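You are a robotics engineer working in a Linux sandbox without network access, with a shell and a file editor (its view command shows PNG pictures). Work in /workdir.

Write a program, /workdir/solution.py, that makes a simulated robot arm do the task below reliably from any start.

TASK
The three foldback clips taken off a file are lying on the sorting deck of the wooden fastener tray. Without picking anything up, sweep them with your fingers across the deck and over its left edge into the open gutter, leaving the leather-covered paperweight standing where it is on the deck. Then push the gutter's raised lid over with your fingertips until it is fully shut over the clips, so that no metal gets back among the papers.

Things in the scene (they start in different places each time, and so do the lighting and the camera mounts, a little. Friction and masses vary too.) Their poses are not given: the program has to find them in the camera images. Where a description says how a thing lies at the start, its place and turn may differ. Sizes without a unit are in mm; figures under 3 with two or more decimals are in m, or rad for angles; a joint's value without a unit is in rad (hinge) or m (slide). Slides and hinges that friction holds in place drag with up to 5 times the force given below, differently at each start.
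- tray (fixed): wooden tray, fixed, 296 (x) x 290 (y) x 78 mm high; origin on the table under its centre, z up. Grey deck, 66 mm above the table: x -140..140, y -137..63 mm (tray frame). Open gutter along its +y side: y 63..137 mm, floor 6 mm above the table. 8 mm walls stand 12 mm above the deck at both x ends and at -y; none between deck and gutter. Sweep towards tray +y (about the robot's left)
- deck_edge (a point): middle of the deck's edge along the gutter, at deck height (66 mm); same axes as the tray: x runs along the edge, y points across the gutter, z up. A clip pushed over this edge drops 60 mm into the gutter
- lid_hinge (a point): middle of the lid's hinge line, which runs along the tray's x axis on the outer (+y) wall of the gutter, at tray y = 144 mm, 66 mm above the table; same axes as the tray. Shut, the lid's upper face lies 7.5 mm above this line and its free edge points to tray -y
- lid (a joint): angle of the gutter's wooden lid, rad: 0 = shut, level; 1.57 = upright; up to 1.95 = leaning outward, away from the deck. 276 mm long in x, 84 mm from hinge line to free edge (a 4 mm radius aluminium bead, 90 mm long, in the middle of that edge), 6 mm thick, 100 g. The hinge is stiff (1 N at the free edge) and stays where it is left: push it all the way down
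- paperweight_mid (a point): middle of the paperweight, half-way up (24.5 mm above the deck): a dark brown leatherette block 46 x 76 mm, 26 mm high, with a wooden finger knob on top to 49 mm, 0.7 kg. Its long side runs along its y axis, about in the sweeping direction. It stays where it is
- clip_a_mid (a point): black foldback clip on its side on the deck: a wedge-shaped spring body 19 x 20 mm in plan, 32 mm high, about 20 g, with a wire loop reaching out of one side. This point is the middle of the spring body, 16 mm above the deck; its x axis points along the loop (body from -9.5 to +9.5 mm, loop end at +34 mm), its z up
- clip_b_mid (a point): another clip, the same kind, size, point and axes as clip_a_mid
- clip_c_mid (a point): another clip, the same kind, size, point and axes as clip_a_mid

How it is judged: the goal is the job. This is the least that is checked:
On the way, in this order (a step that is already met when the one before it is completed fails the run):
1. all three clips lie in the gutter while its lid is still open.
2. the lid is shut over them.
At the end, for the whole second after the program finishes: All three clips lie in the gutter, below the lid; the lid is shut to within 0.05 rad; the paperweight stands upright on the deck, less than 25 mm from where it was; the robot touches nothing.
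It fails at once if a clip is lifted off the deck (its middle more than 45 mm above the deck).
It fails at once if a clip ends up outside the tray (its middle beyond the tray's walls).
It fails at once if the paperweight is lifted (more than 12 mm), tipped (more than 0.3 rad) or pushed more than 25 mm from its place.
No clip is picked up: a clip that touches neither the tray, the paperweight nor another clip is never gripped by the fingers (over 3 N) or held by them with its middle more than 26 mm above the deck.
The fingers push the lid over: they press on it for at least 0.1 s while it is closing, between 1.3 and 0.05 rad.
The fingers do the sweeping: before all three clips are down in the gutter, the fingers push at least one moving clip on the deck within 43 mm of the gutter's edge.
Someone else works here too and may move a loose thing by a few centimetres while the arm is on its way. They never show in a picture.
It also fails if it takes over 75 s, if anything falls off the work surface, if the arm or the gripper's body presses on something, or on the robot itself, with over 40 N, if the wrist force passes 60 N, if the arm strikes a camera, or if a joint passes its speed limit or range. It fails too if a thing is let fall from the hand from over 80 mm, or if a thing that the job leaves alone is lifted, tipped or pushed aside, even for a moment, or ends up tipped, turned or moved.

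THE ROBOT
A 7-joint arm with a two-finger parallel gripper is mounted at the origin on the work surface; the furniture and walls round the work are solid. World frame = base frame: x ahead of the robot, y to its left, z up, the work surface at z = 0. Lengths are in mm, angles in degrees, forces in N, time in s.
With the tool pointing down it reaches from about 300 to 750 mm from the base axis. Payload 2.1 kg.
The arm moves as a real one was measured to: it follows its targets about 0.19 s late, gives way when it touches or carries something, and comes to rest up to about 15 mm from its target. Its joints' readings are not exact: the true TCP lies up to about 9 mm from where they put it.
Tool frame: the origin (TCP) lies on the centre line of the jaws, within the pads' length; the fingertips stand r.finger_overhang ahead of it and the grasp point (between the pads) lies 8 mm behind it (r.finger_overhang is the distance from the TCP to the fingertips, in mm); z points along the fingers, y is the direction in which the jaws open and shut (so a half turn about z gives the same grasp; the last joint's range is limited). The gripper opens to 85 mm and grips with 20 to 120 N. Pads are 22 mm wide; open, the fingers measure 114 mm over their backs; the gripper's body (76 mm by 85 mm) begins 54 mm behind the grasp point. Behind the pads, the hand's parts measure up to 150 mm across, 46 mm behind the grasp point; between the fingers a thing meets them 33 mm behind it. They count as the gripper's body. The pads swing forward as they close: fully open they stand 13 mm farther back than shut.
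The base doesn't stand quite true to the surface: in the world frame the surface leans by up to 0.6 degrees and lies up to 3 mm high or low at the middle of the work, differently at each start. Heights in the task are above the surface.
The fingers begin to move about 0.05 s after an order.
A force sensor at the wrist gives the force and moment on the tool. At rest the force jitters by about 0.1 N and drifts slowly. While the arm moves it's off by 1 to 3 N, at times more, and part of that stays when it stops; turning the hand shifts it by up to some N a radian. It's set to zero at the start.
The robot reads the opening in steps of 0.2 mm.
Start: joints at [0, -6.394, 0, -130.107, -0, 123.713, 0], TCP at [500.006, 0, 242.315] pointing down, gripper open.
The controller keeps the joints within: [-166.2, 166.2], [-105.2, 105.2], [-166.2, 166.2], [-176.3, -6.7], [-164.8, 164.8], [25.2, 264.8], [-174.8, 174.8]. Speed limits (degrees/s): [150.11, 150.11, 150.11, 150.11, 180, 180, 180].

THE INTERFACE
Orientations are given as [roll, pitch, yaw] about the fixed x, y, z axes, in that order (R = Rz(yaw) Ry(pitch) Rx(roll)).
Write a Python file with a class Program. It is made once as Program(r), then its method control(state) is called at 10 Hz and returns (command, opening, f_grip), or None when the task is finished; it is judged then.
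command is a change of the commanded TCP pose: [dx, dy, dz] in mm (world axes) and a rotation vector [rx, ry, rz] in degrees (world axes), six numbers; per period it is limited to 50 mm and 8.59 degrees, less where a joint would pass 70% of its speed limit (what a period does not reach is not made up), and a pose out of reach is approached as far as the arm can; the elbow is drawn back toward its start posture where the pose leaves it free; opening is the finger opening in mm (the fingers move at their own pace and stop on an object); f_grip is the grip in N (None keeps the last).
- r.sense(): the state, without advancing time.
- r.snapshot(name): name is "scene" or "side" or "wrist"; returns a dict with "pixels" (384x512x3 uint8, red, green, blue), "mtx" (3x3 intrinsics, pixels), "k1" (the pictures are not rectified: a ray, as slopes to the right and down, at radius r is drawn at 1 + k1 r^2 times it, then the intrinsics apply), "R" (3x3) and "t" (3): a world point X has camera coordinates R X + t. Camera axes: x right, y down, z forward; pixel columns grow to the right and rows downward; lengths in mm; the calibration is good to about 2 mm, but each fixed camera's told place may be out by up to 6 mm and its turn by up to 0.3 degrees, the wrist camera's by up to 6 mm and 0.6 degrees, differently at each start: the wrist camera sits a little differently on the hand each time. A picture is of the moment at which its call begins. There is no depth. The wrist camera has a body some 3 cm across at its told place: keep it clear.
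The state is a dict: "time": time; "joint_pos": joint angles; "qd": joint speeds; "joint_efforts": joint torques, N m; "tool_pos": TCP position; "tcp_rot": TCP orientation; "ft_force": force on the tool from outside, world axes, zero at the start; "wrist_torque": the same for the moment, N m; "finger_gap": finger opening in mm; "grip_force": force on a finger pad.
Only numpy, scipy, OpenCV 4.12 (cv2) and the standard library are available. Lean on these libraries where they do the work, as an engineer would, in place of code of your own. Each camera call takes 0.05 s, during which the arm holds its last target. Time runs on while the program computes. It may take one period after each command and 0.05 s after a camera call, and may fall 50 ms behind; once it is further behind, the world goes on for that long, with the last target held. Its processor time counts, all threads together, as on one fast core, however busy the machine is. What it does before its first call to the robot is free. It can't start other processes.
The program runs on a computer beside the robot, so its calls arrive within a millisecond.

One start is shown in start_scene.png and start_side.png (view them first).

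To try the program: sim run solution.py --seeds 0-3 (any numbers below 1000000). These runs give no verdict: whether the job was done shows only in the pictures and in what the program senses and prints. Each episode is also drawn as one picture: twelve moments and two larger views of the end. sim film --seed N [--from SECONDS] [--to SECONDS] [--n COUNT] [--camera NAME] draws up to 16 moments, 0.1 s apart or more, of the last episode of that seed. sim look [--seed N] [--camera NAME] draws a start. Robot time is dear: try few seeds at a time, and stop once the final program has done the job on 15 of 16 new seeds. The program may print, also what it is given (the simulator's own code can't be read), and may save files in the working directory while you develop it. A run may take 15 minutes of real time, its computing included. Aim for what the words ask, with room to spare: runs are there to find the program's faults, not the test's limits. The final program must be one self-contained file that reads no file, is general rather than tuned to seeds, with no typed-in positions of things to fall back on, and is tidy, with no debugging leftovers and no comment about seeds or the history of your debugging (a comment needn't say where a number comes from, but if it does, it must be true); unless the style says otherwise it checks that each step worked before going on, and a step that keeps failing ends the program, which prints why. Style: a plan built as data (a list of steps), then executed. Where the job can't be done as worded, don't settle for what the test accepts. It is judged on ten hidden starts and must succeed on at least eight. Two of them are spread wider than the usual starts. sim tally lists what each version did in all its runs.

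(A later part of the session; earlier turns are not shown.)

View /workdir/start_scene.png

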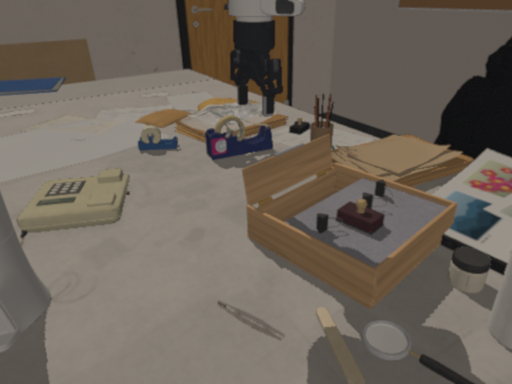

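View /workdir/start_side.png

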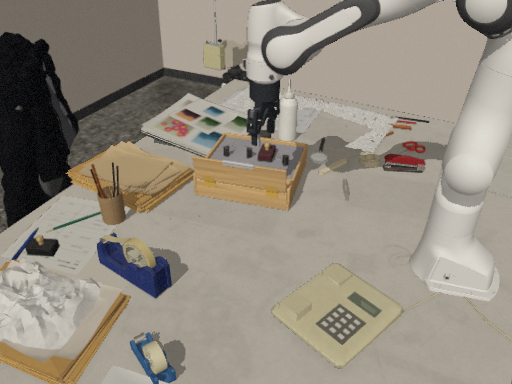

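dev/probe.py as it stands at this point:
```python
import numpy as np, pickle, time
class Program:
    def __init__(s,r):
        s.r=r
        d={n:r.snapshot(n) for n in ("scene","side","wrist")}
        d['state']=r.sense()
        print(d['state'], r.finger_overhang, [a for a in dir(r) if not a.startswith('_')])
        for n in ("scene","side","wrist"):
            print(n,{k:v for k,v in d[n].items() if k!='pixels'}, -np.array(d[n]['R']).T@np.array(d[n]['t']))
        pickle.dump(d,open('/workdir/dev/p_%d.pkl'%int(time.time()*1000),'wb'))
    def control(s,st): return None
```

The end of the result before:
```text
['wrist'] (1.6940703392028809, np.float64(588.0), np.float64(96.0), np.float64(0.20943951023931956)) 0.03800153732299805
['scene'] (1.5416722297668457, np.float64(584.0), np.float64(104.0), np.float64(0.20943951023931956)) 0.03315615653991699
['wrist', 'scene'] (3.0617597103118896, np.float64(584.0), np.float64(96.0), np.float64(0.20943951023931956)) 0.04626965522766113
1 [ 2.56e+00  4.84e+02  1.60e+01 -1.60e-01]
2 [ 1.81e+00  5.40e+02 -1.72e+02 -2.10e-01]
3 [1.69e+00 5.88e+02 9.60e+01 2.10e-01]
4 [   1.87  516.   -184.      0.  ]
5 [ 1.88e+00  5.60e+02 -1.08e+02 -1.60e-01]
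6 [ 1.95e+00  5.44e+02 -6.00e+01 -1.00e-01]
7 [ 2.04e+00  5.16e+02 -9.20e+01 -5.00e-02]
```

```bash
cd /workdir; cat > dev/collect.py <<'E'
import sys; sys.path.insert(0,'/workdir/dev')
E
cat dev/base.py > dev/collect.py; cat >> dev/collect.py <<'E'
import pickle
DOWN=Rotation.from_euler('x',180,degrees=True)
class Program:
    def __init__(s,r):
        s.r=r; s.log=[]; s.snaps=[]; s.g=s.run(); s.gap=10
    def control(s,st):
        s.st=st; s.p=np.array(st['tool_pos']); s.R=Rotation.from_euler('xyz',st['tcp_rot'],degrees=True)
        c=next(s.g,None)
        if c is None:
            pickle.dump((s.snaps,s.log),open('/workdir/dev/c_%s.pkl'%s.name,'wb')); return None
        s.log.append((st['time'],*s.p,*s.ref,*st['ft_force'],*c,*st['tcp_rot']))
        return c,s.gap,20
    def snap(s,names=('wrist',)):
        s.snaps.append(({n:s.r.snapshot(n) for n in names},s.r.sense()))
    def tick(s,p,R,gain=.2):
        old=s.hist[0]; s.hist.append((p,R))
        d=p-s.ref+gain*(old[0]-s.p); w=(R*s.Rref.inv()).as_rotvec(degrees=True)+gain*(old[1]*s.R.inv()).as_rotvec(degrees=True)
        s.ref,s.Rref=p,R
        return np.r_[d,w]
    def move(s,p,yaw,v=200,hold=8):
        p0,R0=s.ref,s.Rref; R=Rotation.from_euler('z',yaw)*DOWN; w=(R*R0.inv()).as_rotvec()
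        n=int(np.ceil(1.5*max(np.linalg.norm(p-p0)/v,np.linalg.norm(w)/1.2,.2)/DT))
        for i in range(1,n+1):
            u=i/n;u=u*u*(3-2*u)
            yield s.tick(p0+u*(p-p0),Rotation.from_rotvec(u*w)*R0)
        for i in range(hold): yield s.tick(p,R)
    def run(s):
        s.ref,s.Rref=s.p,s.R; s.hist=deque([(s.p,s.R)]*2,maxlen=2)
        s.snap(('wrist','scene','side'))
        sc,x,y,a=coarse([View(s.snaps[0][0][n]) for n in('wrist','scene')]); s.name='%d_%d'%(x,y); print(s.name,sc,a)
        T=lambda *q: rot_z(a)@np.array(q,float)+[x,y,0]
        s.snaps.append((x,y,a))
        yield from s.move(T(0,-50,235),a-np.pi/2); s.snap(('wrist','scene'))
        yield from s.move(T(0,-110,150),a-np.pi/2); s.snap(('wrist','scene'))
        if TOUCH:
            yield from s.move(T(0,-112,97),a-np.pi/2,hold=4); f0=s.st['ft_force'][2]
            for i in range(25):
                yield s.tick(s.ref-[0,0,2],s.Rref)
                if s.st['ft_force'][2]-f0>8: break
            s.snap()
            yield from s.move(s.p+[0,0,5],a-np.pi/2); s.snap(('wrist','scene'))
TOUCH=True
E
sim run dev/collect.py --seeds 0-1; sed -i 's/^TOUCH=True/TOUCH=False/' dev/collect.py; sim run dev/collect.py --seeds 2-7; ls dev pics
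```

```text
seed 0: ran (9.67 s, 0.07 s of it while the program computed)
  peaks (forces smoothed over 0.04 s; joint_speed as a share of its limit): {'wrist_N': 9.67, 'joint_speed': 0.32}
  printed:
    536_-164 3.120756149291992 -0.15707963267948966
seed 1: ran (9.67 s, 0.07 s of it while the program computed)
  peaks (forces smoothed over 0.04 s; joint_speed as a share of its limit): {'wrist_N': 10.32, 'joint_speed': 0.42}
  printed:
    584_96 3.064220428466797 0.20943951023931956
seed 0 drawn, picture: /workdir/pics/film_4_0.png
seed 1 drawn, picture: /workdir/pics/film_4_1.png
2 run
seed 2: ran (6.32 s, 0.07 s of it while the program computed)
  peaks (forces smoothed over 0.04 s; joint_speed as a share of its limit): {'wrist_N': 1.15, 'joint_speed': 0.39}
  printed:
    484_16 3.4500527381896973 -0.15707963267948966
seed 3: ran (6.12 s, 0.07 s of it while the program computed)
  peaks (forces smoothed over 0.04 s; joint_speed as a share of its limit): {'wrist_N': 1.33, 'joint_speed': 0.3}
  printed:
    512_-184 3.1546754837036133 0.0
seed 4: ran (6.32 s, 0.07 s of it while the program computed)
  peaks (forces smoothed over 0.04 s; joint_speed as a share of its limit): {'wrist_N': 1.25, 'joint_speed': 0.34}
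  printed:
    560_-108 3.0588746070861816 -0.15707963267948966
seed 5: ran (6.22 s, 0.07 s of it while the program computed)
  peaks (forces smoothed over 0.04 s; joint_speed as a share of its limit): {'wrist_N': 1.24, 'joint_speed': 0.37}
  printed:
    544_-60 3.3258414268493652 -0.10471975511965978
seed 6: ran (6.21 s, 0.06 s of it while the program computed)
  peaks (forces smoothed over 0.04 s; joint_speed as a share of its limit): {'wrist_N': 1.25, 'joint_speed': 0.34}
  printed:
    516_-88 3.168407440185547 -0.05235987755982989
seed 7: ran (6.21 s, 0.06 s of it while the program computed)
  peaks (forces smoothed over 0.04 s; joint_speed as a share of its limit): {'wrist_N': 1.31, 'joint_speed': 0.41}
  printed:
    560_24 3.42647647857666 -0.10471975511965978
seed 2 drawn, picture: /workdir/pics/film_10_2.png
seed 3 drawn, picture: /workdir/pics/film_10_3.png
seed 4 drawn, picture: /workdir/pics/film_10_4.png
seed 5 drawn, picture: /workdir/pics/film_10_5.png
seed 6 drawn, picture: /workdir/pics/film_10_6.png
seed 7 drawn, picture: /workdir/pics/film_10_7.png
6 run
dev:
a.png
b.png
base.py
c_484_16.pkl
c_512_-184.pkl
c_516_-88.pkl
c_536_-164.pkl
c_544_-60.pkl
c_560_-108.pkl
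c_560_24.pkl
c_584_96.pkl
collect.py
p_1799220068569.pkl
probe.py
t0.py

pics:
film_10_2.png
film_10_3.png
film_10_4.png
film_10_5.png
film_10_6.png
film_10_7.png
film_4_0.png
film_4_1.png
look_1.png
look_10.png
look_11.png
look_12.png
look_13.png
look_2.png
look_3.png
look_4.png
look_5.png
look_6.png
look_7.png
look_8.png
look_9.png
```

```bash
cd /workdir; cat > dev/t1.py <<'E'
import pickle,glob,cv2,numpy as np
np.set_printoptions(suppress=True,precision=1,linewidth=200)
A=[]
for f in sorted(glob.glob('dev/c_*.pkl')):
    S,L=pickle.load(open(f,'rb'))
    A.append(S[2][0]['wrist']['pixels'][...,::-1])
    if len(S)>4:
        L=np.array(L); print(f)
        if '536' in f: print(L[:,[0,1,2,3,4,5,6,7,8,9,10,11,12,16,17,18]])
        else: print(L[-35:,[0,1,2,3,4,5,6,7,8,9,10,11,12,16,17,18]])
        B=[S[i][0]['wrist']['pixels'][...,::-1] for i in (3,5)]
        cv2.imwrite('dev/b%s.png'%f[6:9],cv2.resize(np.hstack(B),None,fx=1.6,fy=1.6))
A.append(A[0]*0)
cv2.imwrite('dev/a.png',np.vstack([np.hstack(A[i:i+3]) for i in (0,3,6)]))
cv2.imwrite('dev/b.png',np.vstack([cv2.imread('dev/b536.png'),cv2.imread('dev/b584.png')]))
E
python3 dev/t1.py
```

View /workdir/dev/a.png

View /workdir/dev/b.png

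```text
dev/c_536_-164.pkl
[[   0.   499.8    0.  ...  180.     0.2   -0. ]
 [   0.3  499.8    0.  ...  180.     0.2    0. ]
 [   0.4  499.8   -0.  ... -180.     0.2   -0. ]
 ...
 [   8.   519.5 -274.3 ... -179.8   -0.1  -99. ]
 [   8.1  519.5 -274.3 ... -179.8   -0.1  -99. ]
 [   8.2  519.6 -274.4 ... -179.8   -0.1  -99. ]]
dev/c_584_96.pkl
[[   4.7  614.5  -14.   146.3  607.1  -12.6  123.5   -0.6   -0.     0.2   -1.4   -0.2  -17.5 -178.9   -0.5  -77.2]
 [   4.8  614.3  -13.6  146.1  607.2  -13.2  105.3   -0.5    0.2    0.4   -1.3   -0.3  -19.1 -178.9   -0.5  -77.2]
 [   4.9  611.4  -13.3  142.4  607.3  -13.6   97.    -0.8    0.3    0.9   -0.8   -0.2  -12.1 -179.3   -0.3  -77.3]
 [   5.   606.9  -12.9  131.6  607.3  -13.6   97.    -1.2   -0.8    1.7    0.1   -0.1   -5.3  180.    -0.   -77.4]
 [   5.1  603.9  -12.8  116.   607.3  -13.6   97.    -1.    -0.3   -0.1    0.7   -0.1   -3.8  179.5    0.1  -77.4]
 [   5.2  602.4  -12.8  101.2  607.3  -13.6   97.    -0.8    0.6   -1.     1.    -0.2   -0.8  179.1    0.2  -77.5]
 [   5.3  602.4  -12.8   91.3  607.3  -13.6   97.    -1.2   -0.1   -0.5    1.    -0.1    1.1  179.     0.3  -77.5]
 [   5.4  603.   -12.9   86.7  607.3  -13.6   95.    -0.7   -0.1   -1.     0.9   -0.1    0.1  179.1    0.2  -77.6]
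 [   5.5  604.   -12.9   86.3  607.3  -13.6   93.    -0.8    0.1    0.7    0.7   -0.1    0.1  179.3    0.2  -77.7]
 [   5.6  605.2  -12.9   86.7  607.3  -13.6   91.    -0.9    0.4    0.     0.4   -0.1   -0.3  179.5    0.1  -77.8]
 [   5.7  606.1  -12.9   87.   607.3  -13.6   89.    -1.     0.1   -0.3    0.2   -0.1   -0.8  179.7    0.1  -77.9]
 [   5.8  606.7  -13.    87.2  607.3  -13.6   87.    -0.9    0.1   -0.2    0.1   -0.1   -1.2  179.8    0.   -77.9]
 [   5.9  607.3  -13.    87.4  607.3  -13.6   85.    -1.     0.1   -0.2    0.    -0.1   -1.7  179.9    0.   -78. ]
 [   6.   607.6  -13.    87.5  607.3  -13.6   83.    -0.9    0.3   -0.1   -0.1   -0.1   -2.1 -180.     0.   -78. ]
 [   6.1  607.9  -13.    87.6  607.3  -13.6   81.    -0.8    0.2    0.1   -0.1   -0.1   -2.5 -179.9   -0.   -78. ]
 [   6.2  608.1  -13.    87.3  607.3  -13.6   79.    -0.9    0.3    0.5   -0.2   -0.1   -2.9 -179.9   -0.   -78. ]
 [   6.3  608.3  -13.    85.9  607.3  -13.6   77.    -1.     0.1   -0.1   -0.2   -0.1   -3.  -179.9   -0.   -78. ]
 [   6.4  608.3  -13.    83.6  607.3  -13.6   75.    -0.7    0.3    0.5   -0.2   -0.1   -2.9 -179.9   -0.   -78. ]
 [   6.5  608.1  -13.1   80.5  607.3  -13.6   73.    -0.7   -0.2    0.1   -0.2   -0.1   -2.7 -179.9   -0.   -78. ]
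 [   6.6  607.9  -13.1   77.1  607.3  -13.6   71.    -0.8    0.3   -0.3   -0.1   -0.1   -2.4 -180.    -0.   -78. ]
 [   6.7  608.3  -13.1   75.6  607.3  -13.6   69.    -0.9   -0.5    1.6   -0.2   -0.1   -2.5 -179.9   -0.1  -78. ]
 [   6.8  608.4  -13.2   75.4  607.3  -13.6   67.    -2.6    0.3    4.2   -0.2   -0.1   -2.9 -179.9   -0.1  -78. ]
 [   6.9  608.4  -13.2   75.4  607.3  -13.6   65.    -2.7    0.5    6.5   -0.2   -0.1   -3.3 -179.9   -0.1  -78. ]
 [   7.   608.3  -13.2   75.3  607.4  -13.5   67.4   -2.7    0.4    8.    -0.    -0.     0.7 -179.9   -0.1  -78. ]
 [   7.2  608.3  -13.2   75.3  607.8  -13.4   72.7   -3.5    0.4   10.1    0.2    0.1    3.2 -179.8   -0.1  -78. ]
 [   7.3  608.3  -13.2   75.3  608.2  -13.2   77.9   -3.4    0.4   10.1    0.2    0.1    3.7 -179.8   -0.1  -78. ]
 [   7.4  608.3  -13.2   75.3  608.3  -13.2   80.3   -3.5    0.4   10.     0.1    0.     1.9 -179.8   -0.1  -78. ]
 [   7.5  608.3  -13.2   75.3  608.3  -13.2   80.3   -3.1    0.3    8.7   -0.    -0.     0.5 -179.8   -0.1  -78. ]
 [   7.6  608.3  -13.2   75.3  608.3  -13.2   80.3   -3.1    0.3    7.9   -0.     0.     1.  -179.8   -0.1  -78. ]
 [   7.7  608.3  -13.2   75.3  608.3  -13.2   80.3   -2.9    0.3    7.5   -0.    -0.     1.  -179.8   -0.1  -78. ]
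 [   7.8  608.3  -13.2   75.3  608.3  -13.2   80.3   -2.8    0.3    7.1   -0.     0.     1.  -179.8   -0.   -78. ]
 [   7.9  608.4  -13.2   75.4  608.3  -13.2   80.3   -2.7    0.3    6.6   -0.    -0.     1.  -179.8   -0.   -78. ]
 [   8.   608.4  -13.2   75.4  608.3  -13.2   80.3   -2.4    0.3    6.    -0.     0.     1.  -179.8   -0.   -78. ]
 [   8.1  608.4  -13.2   75.4  608.3  -13.2   80.3   -2.4    0.4    5.5   -0.     0.     1.  -179.8   -0.   -78. ]
 [   8.2  608.4  -13.2   75.4  608.3  -13.2   80.3   -2.3    0.3    5.    -0.     0.     1.  -179.8   -0.   -78. ]]
```

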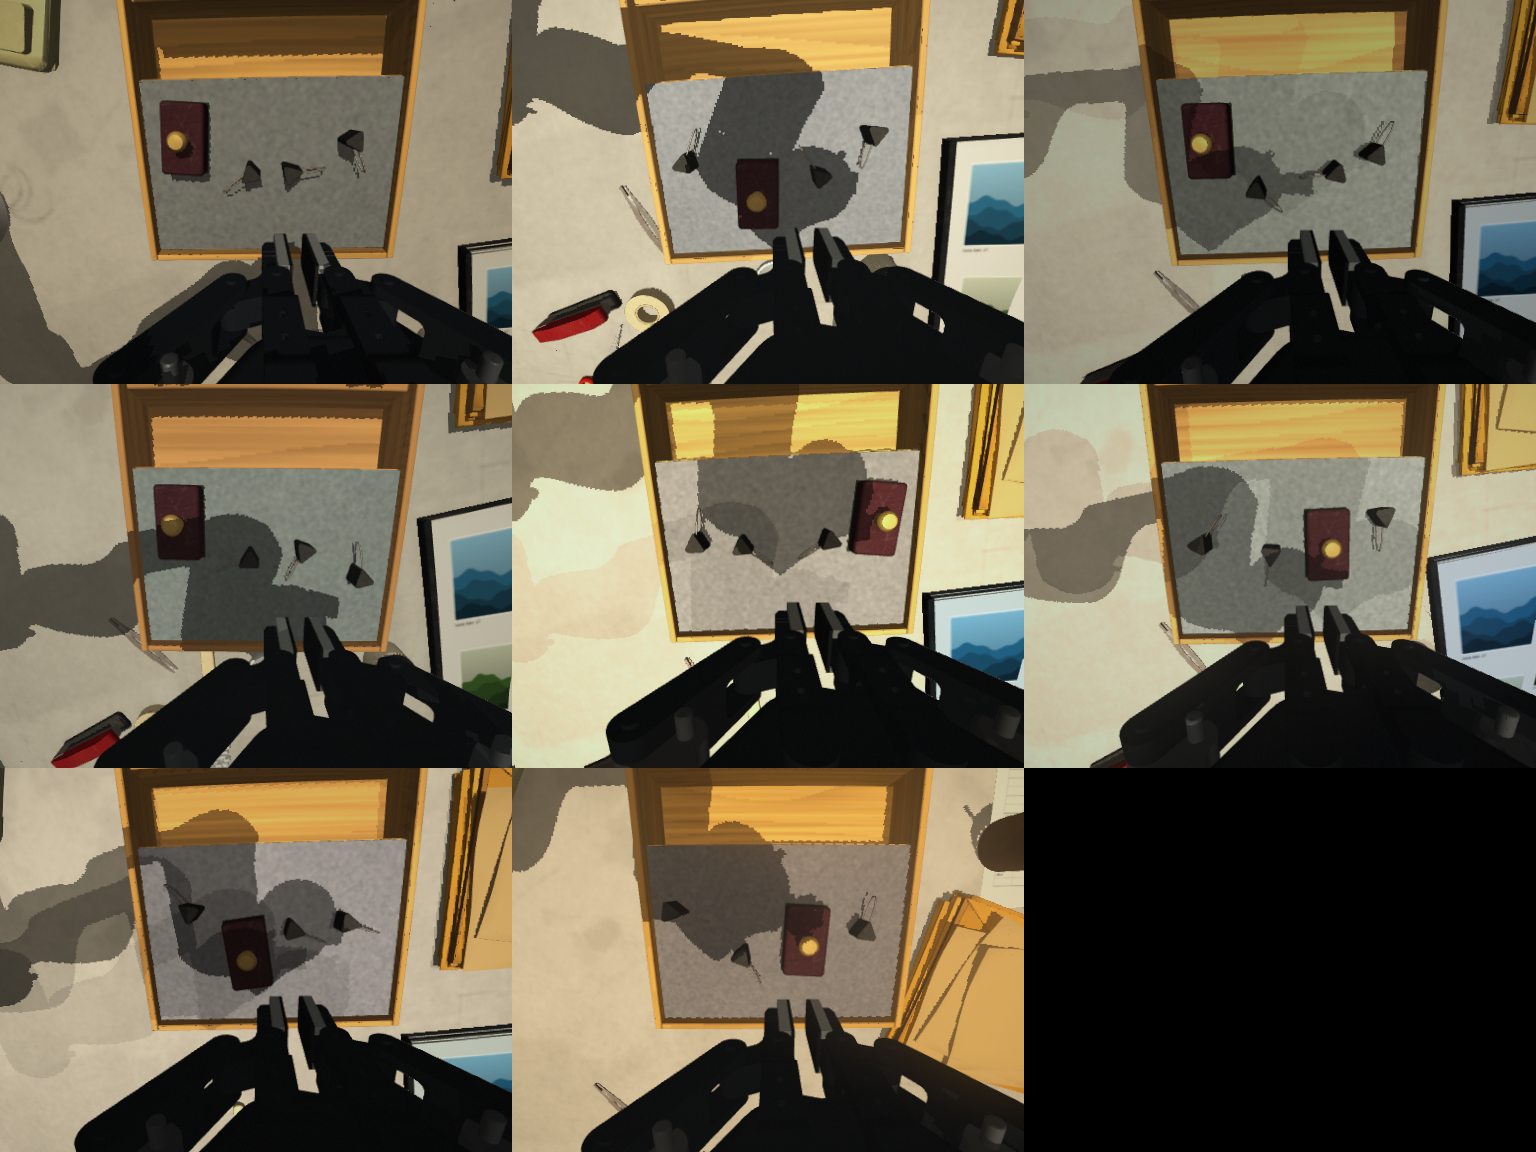

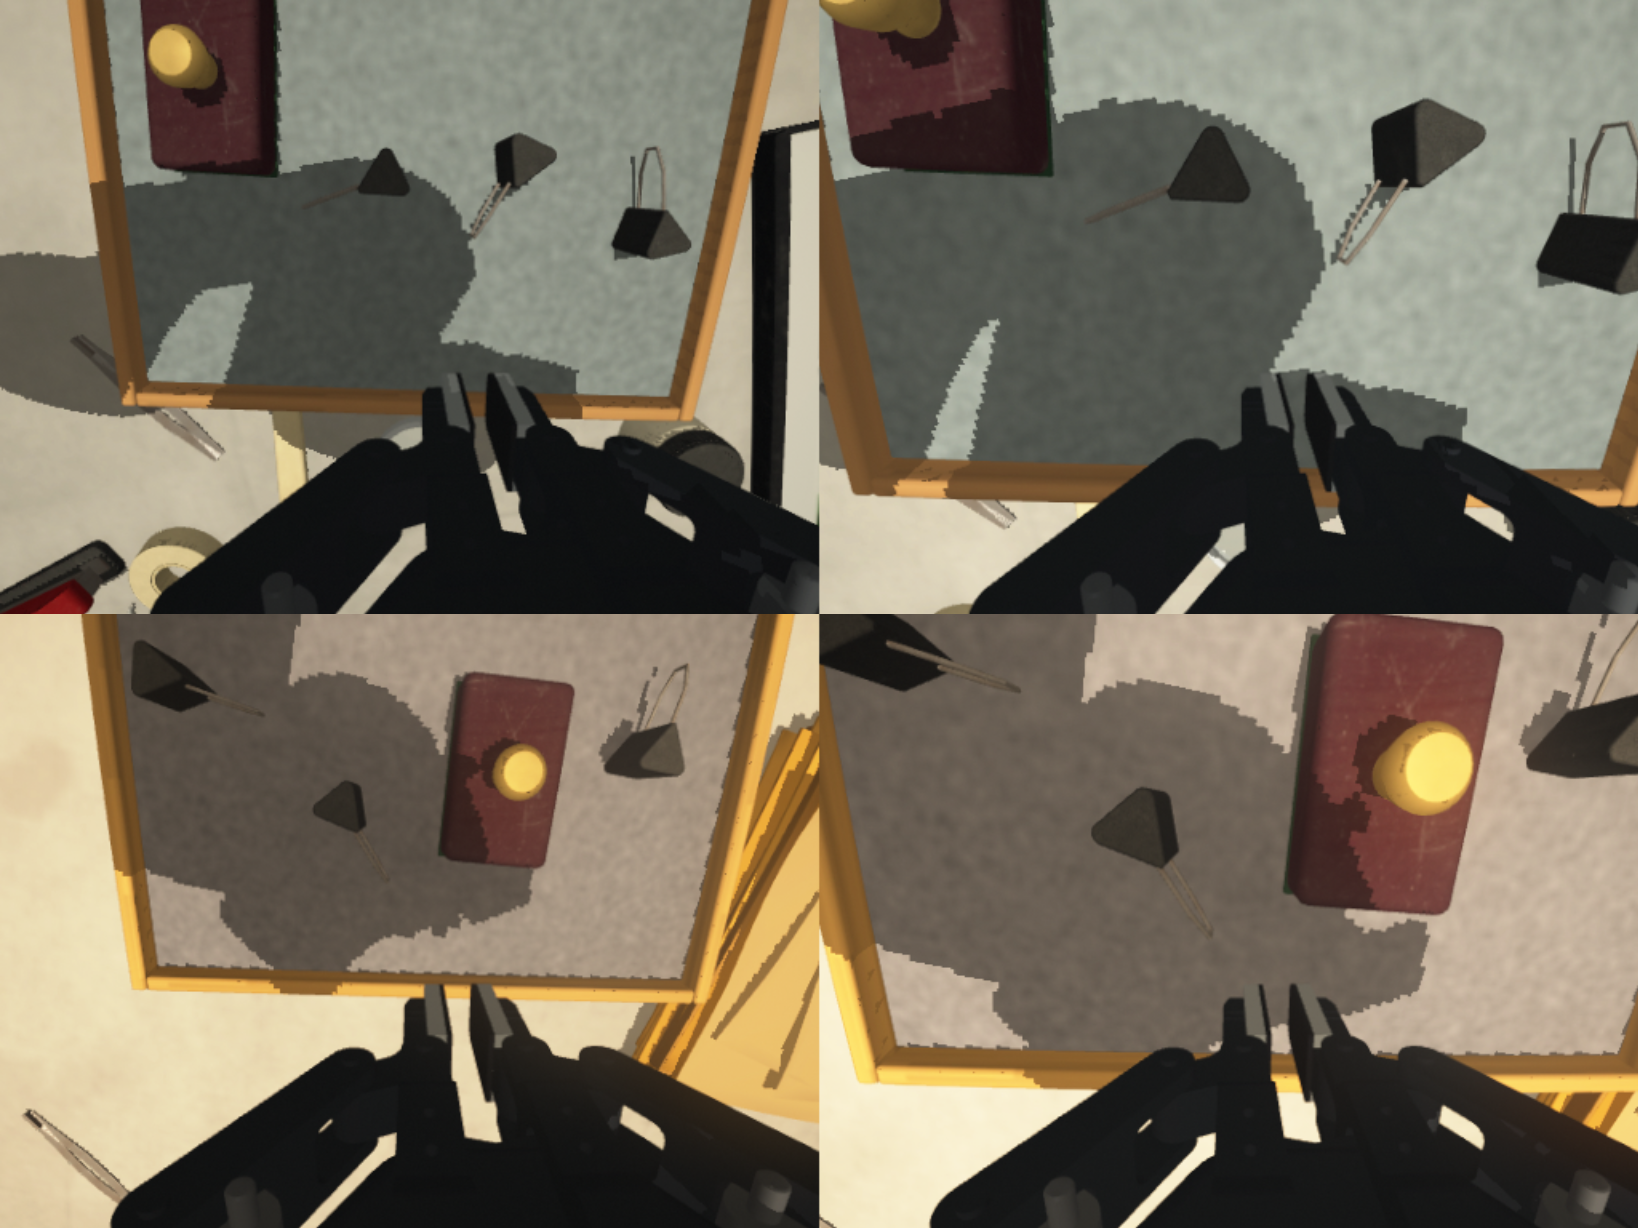

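```bash
cd /workdir; cat > dev/t2.py <<'E'
import pickle,glob,cv2,numpy as np,sys
np.set_printoptions(suppress=True,precision=1,linewidth=200,threshold=100000)
for f in ['dev/c_536_-164.pkl','dev/c_584_96.pkl']:
    S,L=pickle.load(open(f,'rb')); L=np.array(L)
    cmd=np.array([500.006,0,242.315])+np.cumsum(L[:,10:13],0)
    print(np.c_[L[:,0],L[:,1:4],L[:,4:7],cmd,cmd-L[:,1:4],L[:,7:10],L[:,16:19]][:80 if '536' in f else 48])
    print(S[-1][1]['joint_pos'])
E
python3 dev/t2.py; python3 -c "import matplotlib"
```

```text
[[   0.   499.8    0.   240.7  500.    -1.3  240.7  500.2   -1.3  242.3    0.4   -1.3    1.6    0.     0.     0.   180.     0.2   -0. ]
 [   0.3  499.8    0.   240.7  500.5   -5.   240.6  500.7   -5.   242.2    0.9   -5.     1.5   -0.    -0.     0.   180.     0.2    0. ]
 [   0.4  499.8   -0.   240.7  501.2  -10.8  240.4  501.5  -11.1  242.     1.7  -11.1    1.3   -0.2    0.    -0.1 -180.     0.2   -0. ]
 [   0.5  499.8   -0.6  240.7  502.3  -18.6  240.2  502.6  -19.7  241.8    2.8  -19.1    1.1    0.     0.5   -0.3 -180.     0.2   -0.7]
 [   0.6  499.8   -3.5  240.6  503.5  -28.1  240.   504.2  -30.7  241.5    4.4  -27.2    0.8   -0.5    0.9   -0.3 -180.     0.2   -2.5]
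 [   0.7  499.6   -9.5  240.3  505.   -39.   239.7  506.2  -43.4  241.2    6.5  -33.8    0.8   -0.7   -0.     0.1 -180.     0.2   -5.4]
 [   0.8  499.3  -18.6  239.7  506.6  -51.1  239.3  508.6  -57.4  240.9    9.4  -38.7    1.2   -1.4    0.3    0.6 -180.     0.3   -9.3]
 [   0.9  499.1  -30.1  239.   508.3  -64.1  239.   511.5  -72.2  240.7   12.4  -42.1    1.7   -0.3   -0.3   -1.5 -179.9    0.4  -14.2]
 [   1.   500.1  -43.1  238.7  510.2  -77.9  238.6  514.7  -87.6  240.5   14.6  -44.4    1.8    1.3    0.5   -0.3 -179.9    0.4  -19.9]
 [   1.1  502.   -57.2  238.6  512.1  -92.2  238.2  517.8 -103.2  240.1   15.8  -46.     1.5   -0.5    0.7    0.1 -179.9    0.4  -26.2]
 [   1.2  504.7  -72.   238.6  514.  -106.7  237.9  520.9 -118.9  239.8   16.2  -46.9    1.2    1.4    0.4   -1.  -179.9    0.3  -33. ]
 [   1.3  507.7  -87.2  238.4  515.9 -121.2  237.5  523.7 -134.4  239.4   15.9  -47.2    1.    -1.1   -0.3   -0.5 -179.9    0.2  -40. ]
 [   1.4  510.9 -102.6  238.   517.8 -135.5  237.1  526.2 -149.5  238.9   15.2  -46.9    1.    -0.1   -0.3   -1.2 -179.9    0.1  -47.3]
 [   1.5  514.2 -118.1  237.4  519.7 -149.3  236.7  528.3 -163.9  238.6   14.1  -45.8    1.2    1.3    0.8   -0.4 -179.9    0.1  -54.6]
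 [   1.6  517.4 -133.5  236.7  521.4 -162.3  236.4  530.2 -177.4  238.3   12.8  -43.9    1.6    0.2    0.6    0.7 -179.9   -0.1  -61.7]
 [   1.7  520.4 -148.6  236.   523.  -174.4  236.   531.6 -189.6  238.1   11.3  -41.     2.2    1.2    0.8   -0.1 -179.8   -0.2  -68.7]
 [   1.8  523.2 -163.2  235.3  524.4 -185.3  235.7  532.7 -200.3  238.1    9.5  -37.1    2.8    0.3   -0.4   -0.9 -179.8   -0.4  -75.3]
 [   1.9  525.7 -177.   234.6  525.7 -194.8  235.5  533.4 -209.3  238.1    7.7  -32.3    3.5    1.7   -1.     0.5 -179.7   -0.5  -81.4]
 [   2.   527.9 -189.6  234.   526.7 -202.6  235.3  533.8 -216.2  238.2    5.9  -26.5    4.2    0.9   -1.3    0.1 -179.6   -0.7  -87. ]
 [   2.1  529.2 -200.6  233.6  527.5 -208.4  235.1  533.9 -220.9  238.5    4.7  -20.3    4.9    0.2   -1.4    0.8 -179.6   -0.8  -91.9]
 [   2.2  529.9 -209.7  233.4  528.  -212.1  235.   533.7 -223.1  238.8    3.8  -13.4    5.4   -0.2   -1.9    0.3 -179.8   -0.8  -96. ]
 [   2.3  530.3 -216.8  233.4  528.2 -213.4  235.   533.3 -222.7  239.1    3.    -6.     5.6    0.4   -0.4    1.1 -179.9   -0.9  -99.2]
 [   2.4  530.6 -221.4  233.6  528.2 -213.4  235.   532.8 -220.9  239.3    2.2    0.5    5.8    0.8   -1.2   -0.1  180.    -0.8 -101.4]
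 [   2.5  530.8 -223.6  233.8  528.2 -213.4  235.   532.3 -218.8  239.6    1.5    4.8    5.8    0.4   -1.5   -0.3  179.9   -0.7 -102.6]
 [   2.6  530.7 -223.9  234.   528.2 -213.4  235.   531.8 -216.7  239.8    1.1    7.1    5.8    0.5   -1.3   -0.1  179.8   -0.6 -102.9]
 [   2.7  530.7 -223.   234.   528.2 -213.4  235.   531.3 -214.8  240.     0.6    8.2    6.     0.7   -0.8   -0.5  179.8   -0.5 -102.9]
 [   2.8  531.1 -221.2  233.8  528.2 -213.4  235.   530.7 -213.2  240.2   -0.5    8.     6.4    0.7   -1.2   -0.2  179.7   -0.5 -102.7]
 [   2.9  531.9 -219.   233.7  528.2 -213.4  235.   529.9 -212.1  240.5   -2.     6.9    6.7    1.2   -1.1   -0.2  179.7   -0.4 -102.4]
 [   3.   532.6 -217.1  233.7  528.2 -213.4  235.   529.  -211.4  240.7   -3.5    5.7    7.1    0.3   -1.8    0.4  179.7   -0.4 -101.8]
 [   3.1  533.  -215.9  233.6  528.2 -213.4  235.   528.1 -210.9  241.    -5.     5.     7.4    0.9   -1.1   -0.3  179.7   -0.3 -101.1]
 [   3.2  533.2 -215.4  233.6  527.8 -215.9  231.3  526.7 -213.   237.7   -6.6    2.3    4.1    0.6   -1.5    0.1  179.7   -0.2 -100.6]
 [   3.4  533.1 -215.6  233.5  526.7 -222.6  221.7  524.6 -219.3  228.3   -8.5   -3.7   -5.2    0.4   -1.1    0.   179.7   -0.1  -99.8]
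 [   3.5  532.5 -216.2  233.2  525.2 -232.1  208.1  522.2 -228.7  214.3  -10.4  -12.5  -18.8    1.    -0.6    0.   179.7   -0.1  -99.5]
 [   3.6  529.4 -218.   230.7  523.5 -243.   192.5  519.9 -240.6  196.9   -9.5  -22.5  -33.8    0.8   -0.8   -0.3  179.4    0.   -99.2]
 [   3.7  523.9 -222.3  224.7  521.8 -253.9  176.9  518.4 -253.4  178.    -5.4  -31.1  -46.7    0.3   -0.8    0.8  178.9    0.2  -99.1]
 [   3.8  519.6 -230.5  213.7  520.3 -263.4  163.3  517.7 -265.4  160.2   -1.9  -34.9  -53.5    1.7   -0.6    0.7  178.9    0.4  -98.9]
 [   3.9  516.4 -241.5  197.4  519.2 -270.1  153.7  517.7 -274.6  146.4    1.3  -33.1  -51.     1.    -0.8   -0.6  179.1    0.4  -98.9]
 [   4.   514.1 -253.6  178.   518.8 -272.6  150.   518.6 -279.1  139.8    4.5  -25.4  -38.2    0.1   -0.1    0.7  179.2    0.5  -98.8]
 [   4.1  512.5 -265.1  158.9  518.8 -272.6  150.   519.9 -280.1  138.8    7.3  -15.   -20.1    1.2   -2.5   -0.2  179.2    0.5  -98.9]
 [   4.2  511.3 -273.6  143.2  518.8 -272.6  150.   521.4 -279.9  140.2   10.1   -6.3   -3.     0.7   -2.7   -0.3  179.2    0.5  -98.9]
 [   4.3  510.6 -278.1  133.8  518.8 -272.6  150.   523.  -278.8  143.4   12.4   -0.7    9.6    0.6   -1.6   -1.1  179.2    0.4  -99. ]
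 [   4.4  511.5 -279.1  131.5  518.8 -272.6  150.   524.5 -277.5  147.1   13.     1.6   15.6    0.2   -1.1   -0.8  179.3    0.3  -99. ]
 [   4.5  514.2 -279.1  133.6  518.8 -272.6  150.   525.4 -276.2  150.4   11.2    2.9   16.8    0.7   -1.1   -0.6  179.6    0.2  -98.9]
 [   4.6  518.2 -278.9  136.5  518.8 -272.6  150.   525.5 -275.   153.1    7.3    3.9   16.6    0.7   -1.4   -0.1 -180.     0.1  -98.7]
 [   4.7  521.6 -278.2  139.2  518.8 -272.6  150.   525.  -273.9  155.2    3.4    4.4   16.     0.6   -1.4    0.1 -179.6    0.1  -98.5]
 [   4.8  523.9 -277.3  141.7  518.8 -272.6  150.   523.9 -272.9  156.9    0.1    4.4   15.2    0.8   -1.2   -0.3 -179.4    0.   -98.3]
 [   4.9  525.2 -276.4  144.   518.7 -273.   141.7  522.6 -272.5  149.8   -2.6    4.     5.8    0.8   -1.     0.1 -179.1    0.   -98.2]
 [   5.1  527.  -275.6  147.7  518.6 -273.6  123.5  520.9 -272.6  132.    -6.1    3.1  -15.7    0.4   -1.     0.1 -178.8   -0.   -98.2]
 [   5.2  526.6 -275.3  147.4  518.5 -274.3  105.3  519.2 -272.8  112.7   -7.4    2.5  -34.7    1.3   -1.6    0.7 -178.8   -0.   -98.3]
 [   5.3  523.2 -273.8  143.1  518.5 -274.6   97.   518.2 -273.1  100.5   -4.9    0.7  -42.6    1.1   -1.2    0.1 -179.3    0.2  -98.4]
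 [   5.4  518.8 -272.4  132.   518.5 -274.6   97.   518.2 -273.4   95.1   -0.7   -1.   -36.9    0.2   -0.3   -0.3 -179.9    0.4  -98.5]
 [   5.5  515.7 -272.   116.1  518.5 -274.6   97.   518.7 -274.    91.3    3.1   -2.   -24.8   -0.4   -1.9    1.2  179.7    0.4  -98.7]
 [   5.6  513.8 -272.   101.2  518.5 -274.6   97.   519.7 -274.5   90.5    5.8   -2.5  -10.7    0.1   -0.5   -0.6  179.3    0.4  -98.8]
 [   5.7  513.6 -272.3   91.2  518.5 -274.6   97.   520.6 -275.    91.6    7.    -2.6    0.4    0.9   -2.    -0.2  179.2    0.4  -98.9]
 [   5.8  514.1 -272.5   86.6  518.5 -274.6   95.   521.5 -275.4   91.7    7.5   -2.9    5.2    0.7   -1.3   -0.5  179.2    0.4  -99. ]
 [   5.9  514.9 -272.7   86.1  518.5 -274.6   93.   522.2 -275.8   91.9    7.3   -3.1    5.8    0.8   -1.1    0.5  179.4    0.3  -99.1]
 [   6.   516.  -272.9   86.5  518.5 -274.6   91.   522.7 -276.1   91.6    6.7   -3.2    5.2    0.7   -0.9    0.1  179.6    0.3  -99.1]
 [   6.1  516.8 -273.1   86.7  518.5 -274.6   89.   523.1 -276.4   90.9    6.3   -3.3    4.2    0.5   -0.9   -0.1  179.8    0.3  -99.1]
 [   6.2  517.4 -273.3   86.9  518.5 -274.6   87.   523.3 -276.7   89.7    5.9   -3.4    2.8    0.6   -1.4    0.   179.9    0.2  -99.1]
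 [   6.3  517.9 -273.4   87.   518.5 -274.6   85.   523.4 -276.9   88.1    5.5   -3.5    1.1    0.5   -1.2    0.1 -180.     0.2  -99.2]
 [   6.4  518.2 -273.5   87.1  518.5 -274.6   83.   523.5 -277.1   86.1    5.3   -3.6   -1.     0.5   -0.9   -0.2 -179.9    0.3  -99.2]
 [   6.5  518.5 -273.6   87.2  518.5 -274.6   81.   523.5 -277.3   83.7    5.    -3.7   -3.5    0.4   -1.2   -0.1 -179.8    0.3  -99.2]
 [   6.6  518.7 -273.7   86.9  518.5 -274.6   79.   523.4 -277.5   80.9    4.7   -3.9   -6.1    0.6   -0.9    0.2 -179.8    0.3  -99.2]
 [   6.7  518.9 -273.7   85.8  518.5 -274.6   77.   523.3 -277.7   77.9    4.5   -4.    -7.9    0.9   -1.2    0.5 -179.8    0.3  -99.2]
 [   6.8  518.9 -273.8   83.6  518.5 -274.6   75.   523.3 -277.9   75.     4.4   -4.1   -8.6    0.7   -1.2    0.  -179.8    0.3  -99.2]
 [   6.9  518.8 -273.9   80.6  518.5 -274.6   73.   523.2 -278.    72.3    4.4   -4.2   -8.3    0.1   -1.     0.6 -179.8    0.2  -99.2]
 [   7.   518.6 -274.    77.4  518.5 -274.5   74.5  523.2 -278.    73.3    4.5   -4.1   -4.1   -4.9    3.5   28.9 -179.9    0.2  -99.1]
 [   7.2  519.4 -274.3   77.5  518.6 -274.3   77.7  523.1 -277.9   75.6    3.7   -3.6   -1.9   -1.     0.     3.8 -179.7    0.1  -99.1]
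 [   7.3  519.4 -274.3   77.5  518.6 -274.1   80.9  522.9 -277.7   78.2    3.5   -3.4    0.7   -1.1    0.2    7.  -179.8    0.   -99.1]
 [   7.4  519.4 -274.3   77.5  518.6 -274.    82.4  522.8 -277.6   79.7    3.4   -3.3    2.2   -0.9   -0.     4.4 -179.8    0.   -99.1]
 [   7.5  519.5 -274.3   77.5  518.6 -274.    82.4  522.6 -277.6   80.4    3.2   -3.3    2.8   -1.2    0.     4.9 -179.8   -0.   -99. ]
 [   7.6  519.5 -274.3   77.5  518.6 -274.    82.4  522.5 -277.5   81.3    3.    -3.2    3.8   -1.2    0.1    4.1 -179.8   -0.1  -99. ]
 [   7.7  519.5 -274.3   77.5  518.6 -274.    82.4  522.3 -277.4   82.3    2.8   -3.1    4.8   -1.3    0.2    3.9 -179.8   -0.1  -99. ]
 [   7.8  519.5 -274.3   77.6  518.6 -274.    82.4  522.1 -277.4   83.3    2.6   -3.1    5.7   -1.2    0.1    3.6 -179.8   -0.1  -99. ]
 [   7.9  519.5 -274.3   77.6  518.6 -274.    82.4  521.9 -277.3   84.2    2.4   -3.     6.7   -1.1    0.1    3.1 -179.8   -0.1  -99. ]
 [   8.   519.5 -274.3   77.6  518.6 -274.    82.4  521.8 -277.2   85.2    2.2   -2.9    7.6   -1.     0.     2.6 -179.8   -0.1  -99. ]
 [   8.1  519.5 -274.3   77.6  518.6 -274.    82.4  521.6 -277.2   86.1    2.1   -2.9    8.5   -0.9    0.     2.2 -179.8   -0.1  -99. ]
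 [   8.2  519.6 -274.4   77.7  518.6 -274.    82.4  521.4 -277.1   87.1    1.8   -2.7    9.4    0.4   -0.9    0.  -179.8   -0.1  -99. ]]
[ -25.5   21.9   -2.4 -119.3    1.4  141.6   70.1]
[[   0.   499.8    0.   240.7  500.6    0.4  240.6  500.8    0.4  242.3    1.     0.4    1.6    0.     0.     0.  -180.     0.2    0. ]
 [   0.3  499.8    0.   240.7  503.     1.6  240.5  503.3    1.6  242.1    3.4    1.6    1.4   -0.     0.     0.1  180.     0.2    0. ]
 [   0.4  499.8   -0.   240.7  506.8    3.5  240.3  507.2    3.6  241.9    7.4    3.6    1.2    0.1    0.2    0.1  180.     0.2   -0.1]
 [   0.5  499.8    0.   240.5  511.7    5.9  240.   512.8    6.4  241.6   13.     6.3    1.1   -0.3    0.4    0.5  180.     0.2   -1. ]
 [   0.6  499.9    0.1  239.9  517.6    8.9  239.6  520.1   10.   241.3   20.1    9.9    1.4   -0.7    0.3   -0.3  180.     0.3   -3.1]
 [   0.7  501.9    1.   239.7  524.3   12.2  239.2  528.7   14.3  241.    26.8   13.3    1.3   -0.1   -0.3   -1.1  180.     0.3   -6.5]
 [   0.8  506.5    3.5  239.8  531.6   15.8  238.8  538.2   19.   240.5   31.7   15.5    0.7   -0.7    0.1   -0.5  179.9    0.2  -10.8]
 [   0.9  513.3    7.2  239.9  539.2   19.6  238.3  548.1   23.8  239.9   34.8   16.6    0.    -1.1    0.    -0.5  179.9    0.   -16.1]
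 [   1.   521.8   11.5  239.7  547.1   23.5  237.8  557.9   28.6  239.3   36.1   17.    -0.4   -0.4   -0.8    0.7 -180.    -0.2  -22.2]
 [   1.1  531.5   16.2  239.   554.9   27.5  237.4  567.3   33.2  238.6   35.7   16.9   -0.4   -1.4   -0.6   -0.4 -179.9   -0.3  -28.9]
 [   1.2  542.    21.2  238.   562.6   31.3  236.9  575.9   37.4  238.1   34.    16.3    0.1   -0.6    0.1   -0.3 -179.7   -0.4  -35.9]
 [   1.3  552.7   26.2  236.8  569.9   34.9  236.5  583.7   41.3  237.8   31.    15.2    1.    -0.4   -0.2    1.2 -179.5   -0.4  -43. ]
 [   1.4  563.    31.1  235.4  576.6   38.2  236.1  590.3   44.7  237.7   27.3   13.6    2.3    0.5   -0.2   -0.1 -179.3   -0.4  -50. ]
 [   1.5  571.9   35.8  234.2  582.5   41.1  235.7  595.8   47.4  237.8   23.9   11.6    3.6   -0.3   -0.7    0.4 -179.3   -0.2  -56.8]
 [   1.6  579.6   40.3  233.5  587.4   43.6  235.4  600.1   49.5  238.    20.5    9.2    4.5   -1.5    1.5   -1.3 -179.4   -0.   -63.1]
 [   1.7  586.3   44.3  233.2  591.2   45.5  235.2  603.1   50.7  238.3   16.8    6.4    5.1   -1.2   -0.3   -0.4 -179.6    0.2  -68.7]
 [   1.8  591.9   47.5  233.2  593.6   46.7  235.1  604.6   51.1  238.6   12.6    3.6    5.4   -0.3    1.1    0.6 -179.8    0.3  -73.6]
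 [   1.9  596.5   49.6  233.3  594.4   47.1  235.   604.4   50.7  238.9    7.9    1.1    5.7   -0.4    0.3    0.7 -179.9    0.3  -77.5]
 [   2.   599.8   50.7  233.4  594.4   47.1  235.   603.1   49.9  239.3    3.3   -0.7    5.9   -0.7    0.2   -0.2  180.     0.3  -80.3]
 [   2.1  601.7   50.9  233.5  594.4   47.1  235.   601.7   49.2  239.6   -0.    -1.8    6.1   -0.7    0.4   -0.2  179.9    0.3  -81.9]
 [   2.2  602.2   50.5  233.6  594.4   47.1  235.   600.1   48.5  239.9   -2.1   -2.1    6.2   -0.6    0.1   -0.3  179.8    0.3  -82.3]
 [   2.3  602.1   50.   233.6  594.4   47.1  235.   598.6   47.9  240.1   -3.5   -2.1    6.5   -0.6    0.2    0.1  179.8    0.3  -82.4]
 [   2.4  602.    49.9  233.6  594.4   47.1  235.   597.    47.3  240.4   -5.    -2.6    6.8   -0.8    0.1    0.   179.8    0.2  -82.3]
 [   2.5  602.    49.9  233.6  594.4   47.1  235.   595.5   46.7  240.7   -6.5   -3.2    7.1   -0.9    0.2    0.2  179.8    0.3  -81.9]
 [   2.6  602.    49.9  233.6  594.4   47.1  235.   594.    46.2  241.    -8.    -3.8    7.4   -0.6    0.3    0.4  179.8    0.3  -81.3]
 [   2.7  602.    50.   233.6  594.4   47.1  235.   592.5   45.6  241.3   -9.6   -4.4    7.7   -0.7   -0.1    0.2  179.8    0.3  -80.5]
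 [   2.8  602.    49.9  233.6  594.9   44.6  231.3  591.5   42.5  237.9  -10.5   -7.3    4.3   -0.9    0.     0.4  179.8    0.2  -79.8]
 [   3.   600.9   49.3  233.2  596.3   37.9  221.7  591.6   35.4  228.6   -9.3  -13.8   -4.6   -0.7    0.2   -0.   179.7    0.2  -78.9]
 [   3.1  599.7   48.2  232.5  598.3   28.5  208.1  592.6   25.3  214.8   -7.1  -22.9  -17.7   -0.3    0.2    0.6  179.6    0.2  -78.6]
 [   3.2  597.    44.8  229.2  600.6   17.7  192.5  594.8   13.2  197.7   -2.2  -31.7  -31.5   -0.1    0.8    0.1  179.2    0.1  -78.3]
 [   3.3  593.9   38.1  222.7  602.9    7.   176.9  598.     0.5  179.1    4.   -37.6  -43.5   -1.     0.7    0.1  178.8    0.1  -78.1]
 [   3.4  592.6   27.9  212.1  604.9   -2.4  163.3  601.6  -11.   161.6    9.   -38.9  -50.5    0.2    0.6    1.7  178.9   -0.   -78. ]
 [   3.5  593.1   15.1  196.9  606.3   -9.1  153.7  604.9  -19.2  148.    11.9  -34.4  -48.9   -3.2   -0.1    0.8  179.1   -0.2  -77.9]
 [   3.6  594.9    1.3  178.5  606.9  -11.6  150.   607.5  -22.5  141.3   12.6  -23.8  -37.2   -0.4   -0.4   -1.2  179.3   -0.3  -77.9]
 [   3.7  597.4  -11.1  160.1  606.9  -11.6  150.   609.3  -22.1  140.    11.9  -11.1  -20.1   -0.4   -0.3   -0.6  179.3   -0.4  -77.9]
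 [   3.8  599.8  -19.6  145.   606.9  -11.6  150.   610.7  -20.5  141.    10.9   -0.9   -4.     0.2   -0.7   -1.1  179.3   -0.5  -77.8]
 [   3.9  601.1  -23.3  135.7  606.9  -11.6  150.   611.9  -18.2  143.9   10.8    5.1    8.2   -1.4   -0.2   -1.7  179.3   -0.5  -77.8]
 [   4.   601.9  -23.4  133.   606.9  -11.6  150.   612.9  -15.8  147.3   11.     7.6   14.3   -0.8    0.2   -0.9  179.4   -0.6  -77.8]
 [   4.1  603.8  -22.9  134.7  606.9  -11.6  150.   613.5  -13.6  150.3    9.6    9.3   15.7   -0.4   -0.1    0.2  179.6   -0.6  -77.7]
 [   4.2  607.1  -21.6  137.6  606.9  -11.6  150.   613.4  -11.5  152.8    6.3   10.1   15.3   -0.5   -0.4    0.   180.    -0.7  -77.6]
 [   4.3  610.1  -19.8  140.3  606.9  -11.6  150.   612.8   -9.9  154.8    2.6    9.9   14.5   -0.2   -0.2   -0.1 -179.6   -0.7  -77.5]
 [   4.4  612.3  -18.   142.3  606.9  -11.6  150.   611.7   -8.6  156.3   -0.7    9.4   14.    -0.4   -0.1    0.3 -179.4   -0.7  -77.3]
 [   4.5  613.6  -16.2  143.9  606.9  -11.9  141.7  610.4   -8.   149.3   -3.2    8.2    5.4   -0.3    0.2    0.2 -179.2   -0.7  -77.2]
 [   4.7  614.5  -14.   146.3  607.1  -12.6  123.5  609.    -8.2  131.8   -5.5    5.8  -14.5   -0.6   -0.     0.2 -178.9   -0.5  -77.2]
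 [   4.8  614.3  -13.6  146.1  607.2  -13.2  105.3  607.7   -8.5  112.7   -6.6    5.1  -33.4   -0.5    0.2    0.4 -178.9   -0.5  -77.2]
 [   4.9  611.4  -13.3  142.4  607.3  -13.6   97.   606.9   -8.7  100.6   -4.5    4.6  -41.7   -0.8    0.3    0.9 -179.3   -0.3  -77.3]
 [   5.   606.9  -12.9  131.6  607.3  -13.6   97.   606.9   -8.7   95.4    0.1    4.2  -36.3   -1.2   -0.8    1.7  180.    -0.   -77.4]
 [   5.1  603.9  -12.8  116.   607.3  -13.6   97.   607.6   -8.9   91.6    3.7    3.9  -24.4   -1.    -0.3   -0.1  179.5    0.1  -77.4]]
[  -0.4   25.1   -0.9 -114.7    0.6  139.9   76.4]
Traceback (most recent call last):
  File "<string>", line 1, in <module>
    import matplotlib
ModuleNotFoundError: No module named 'matplotlib'
```

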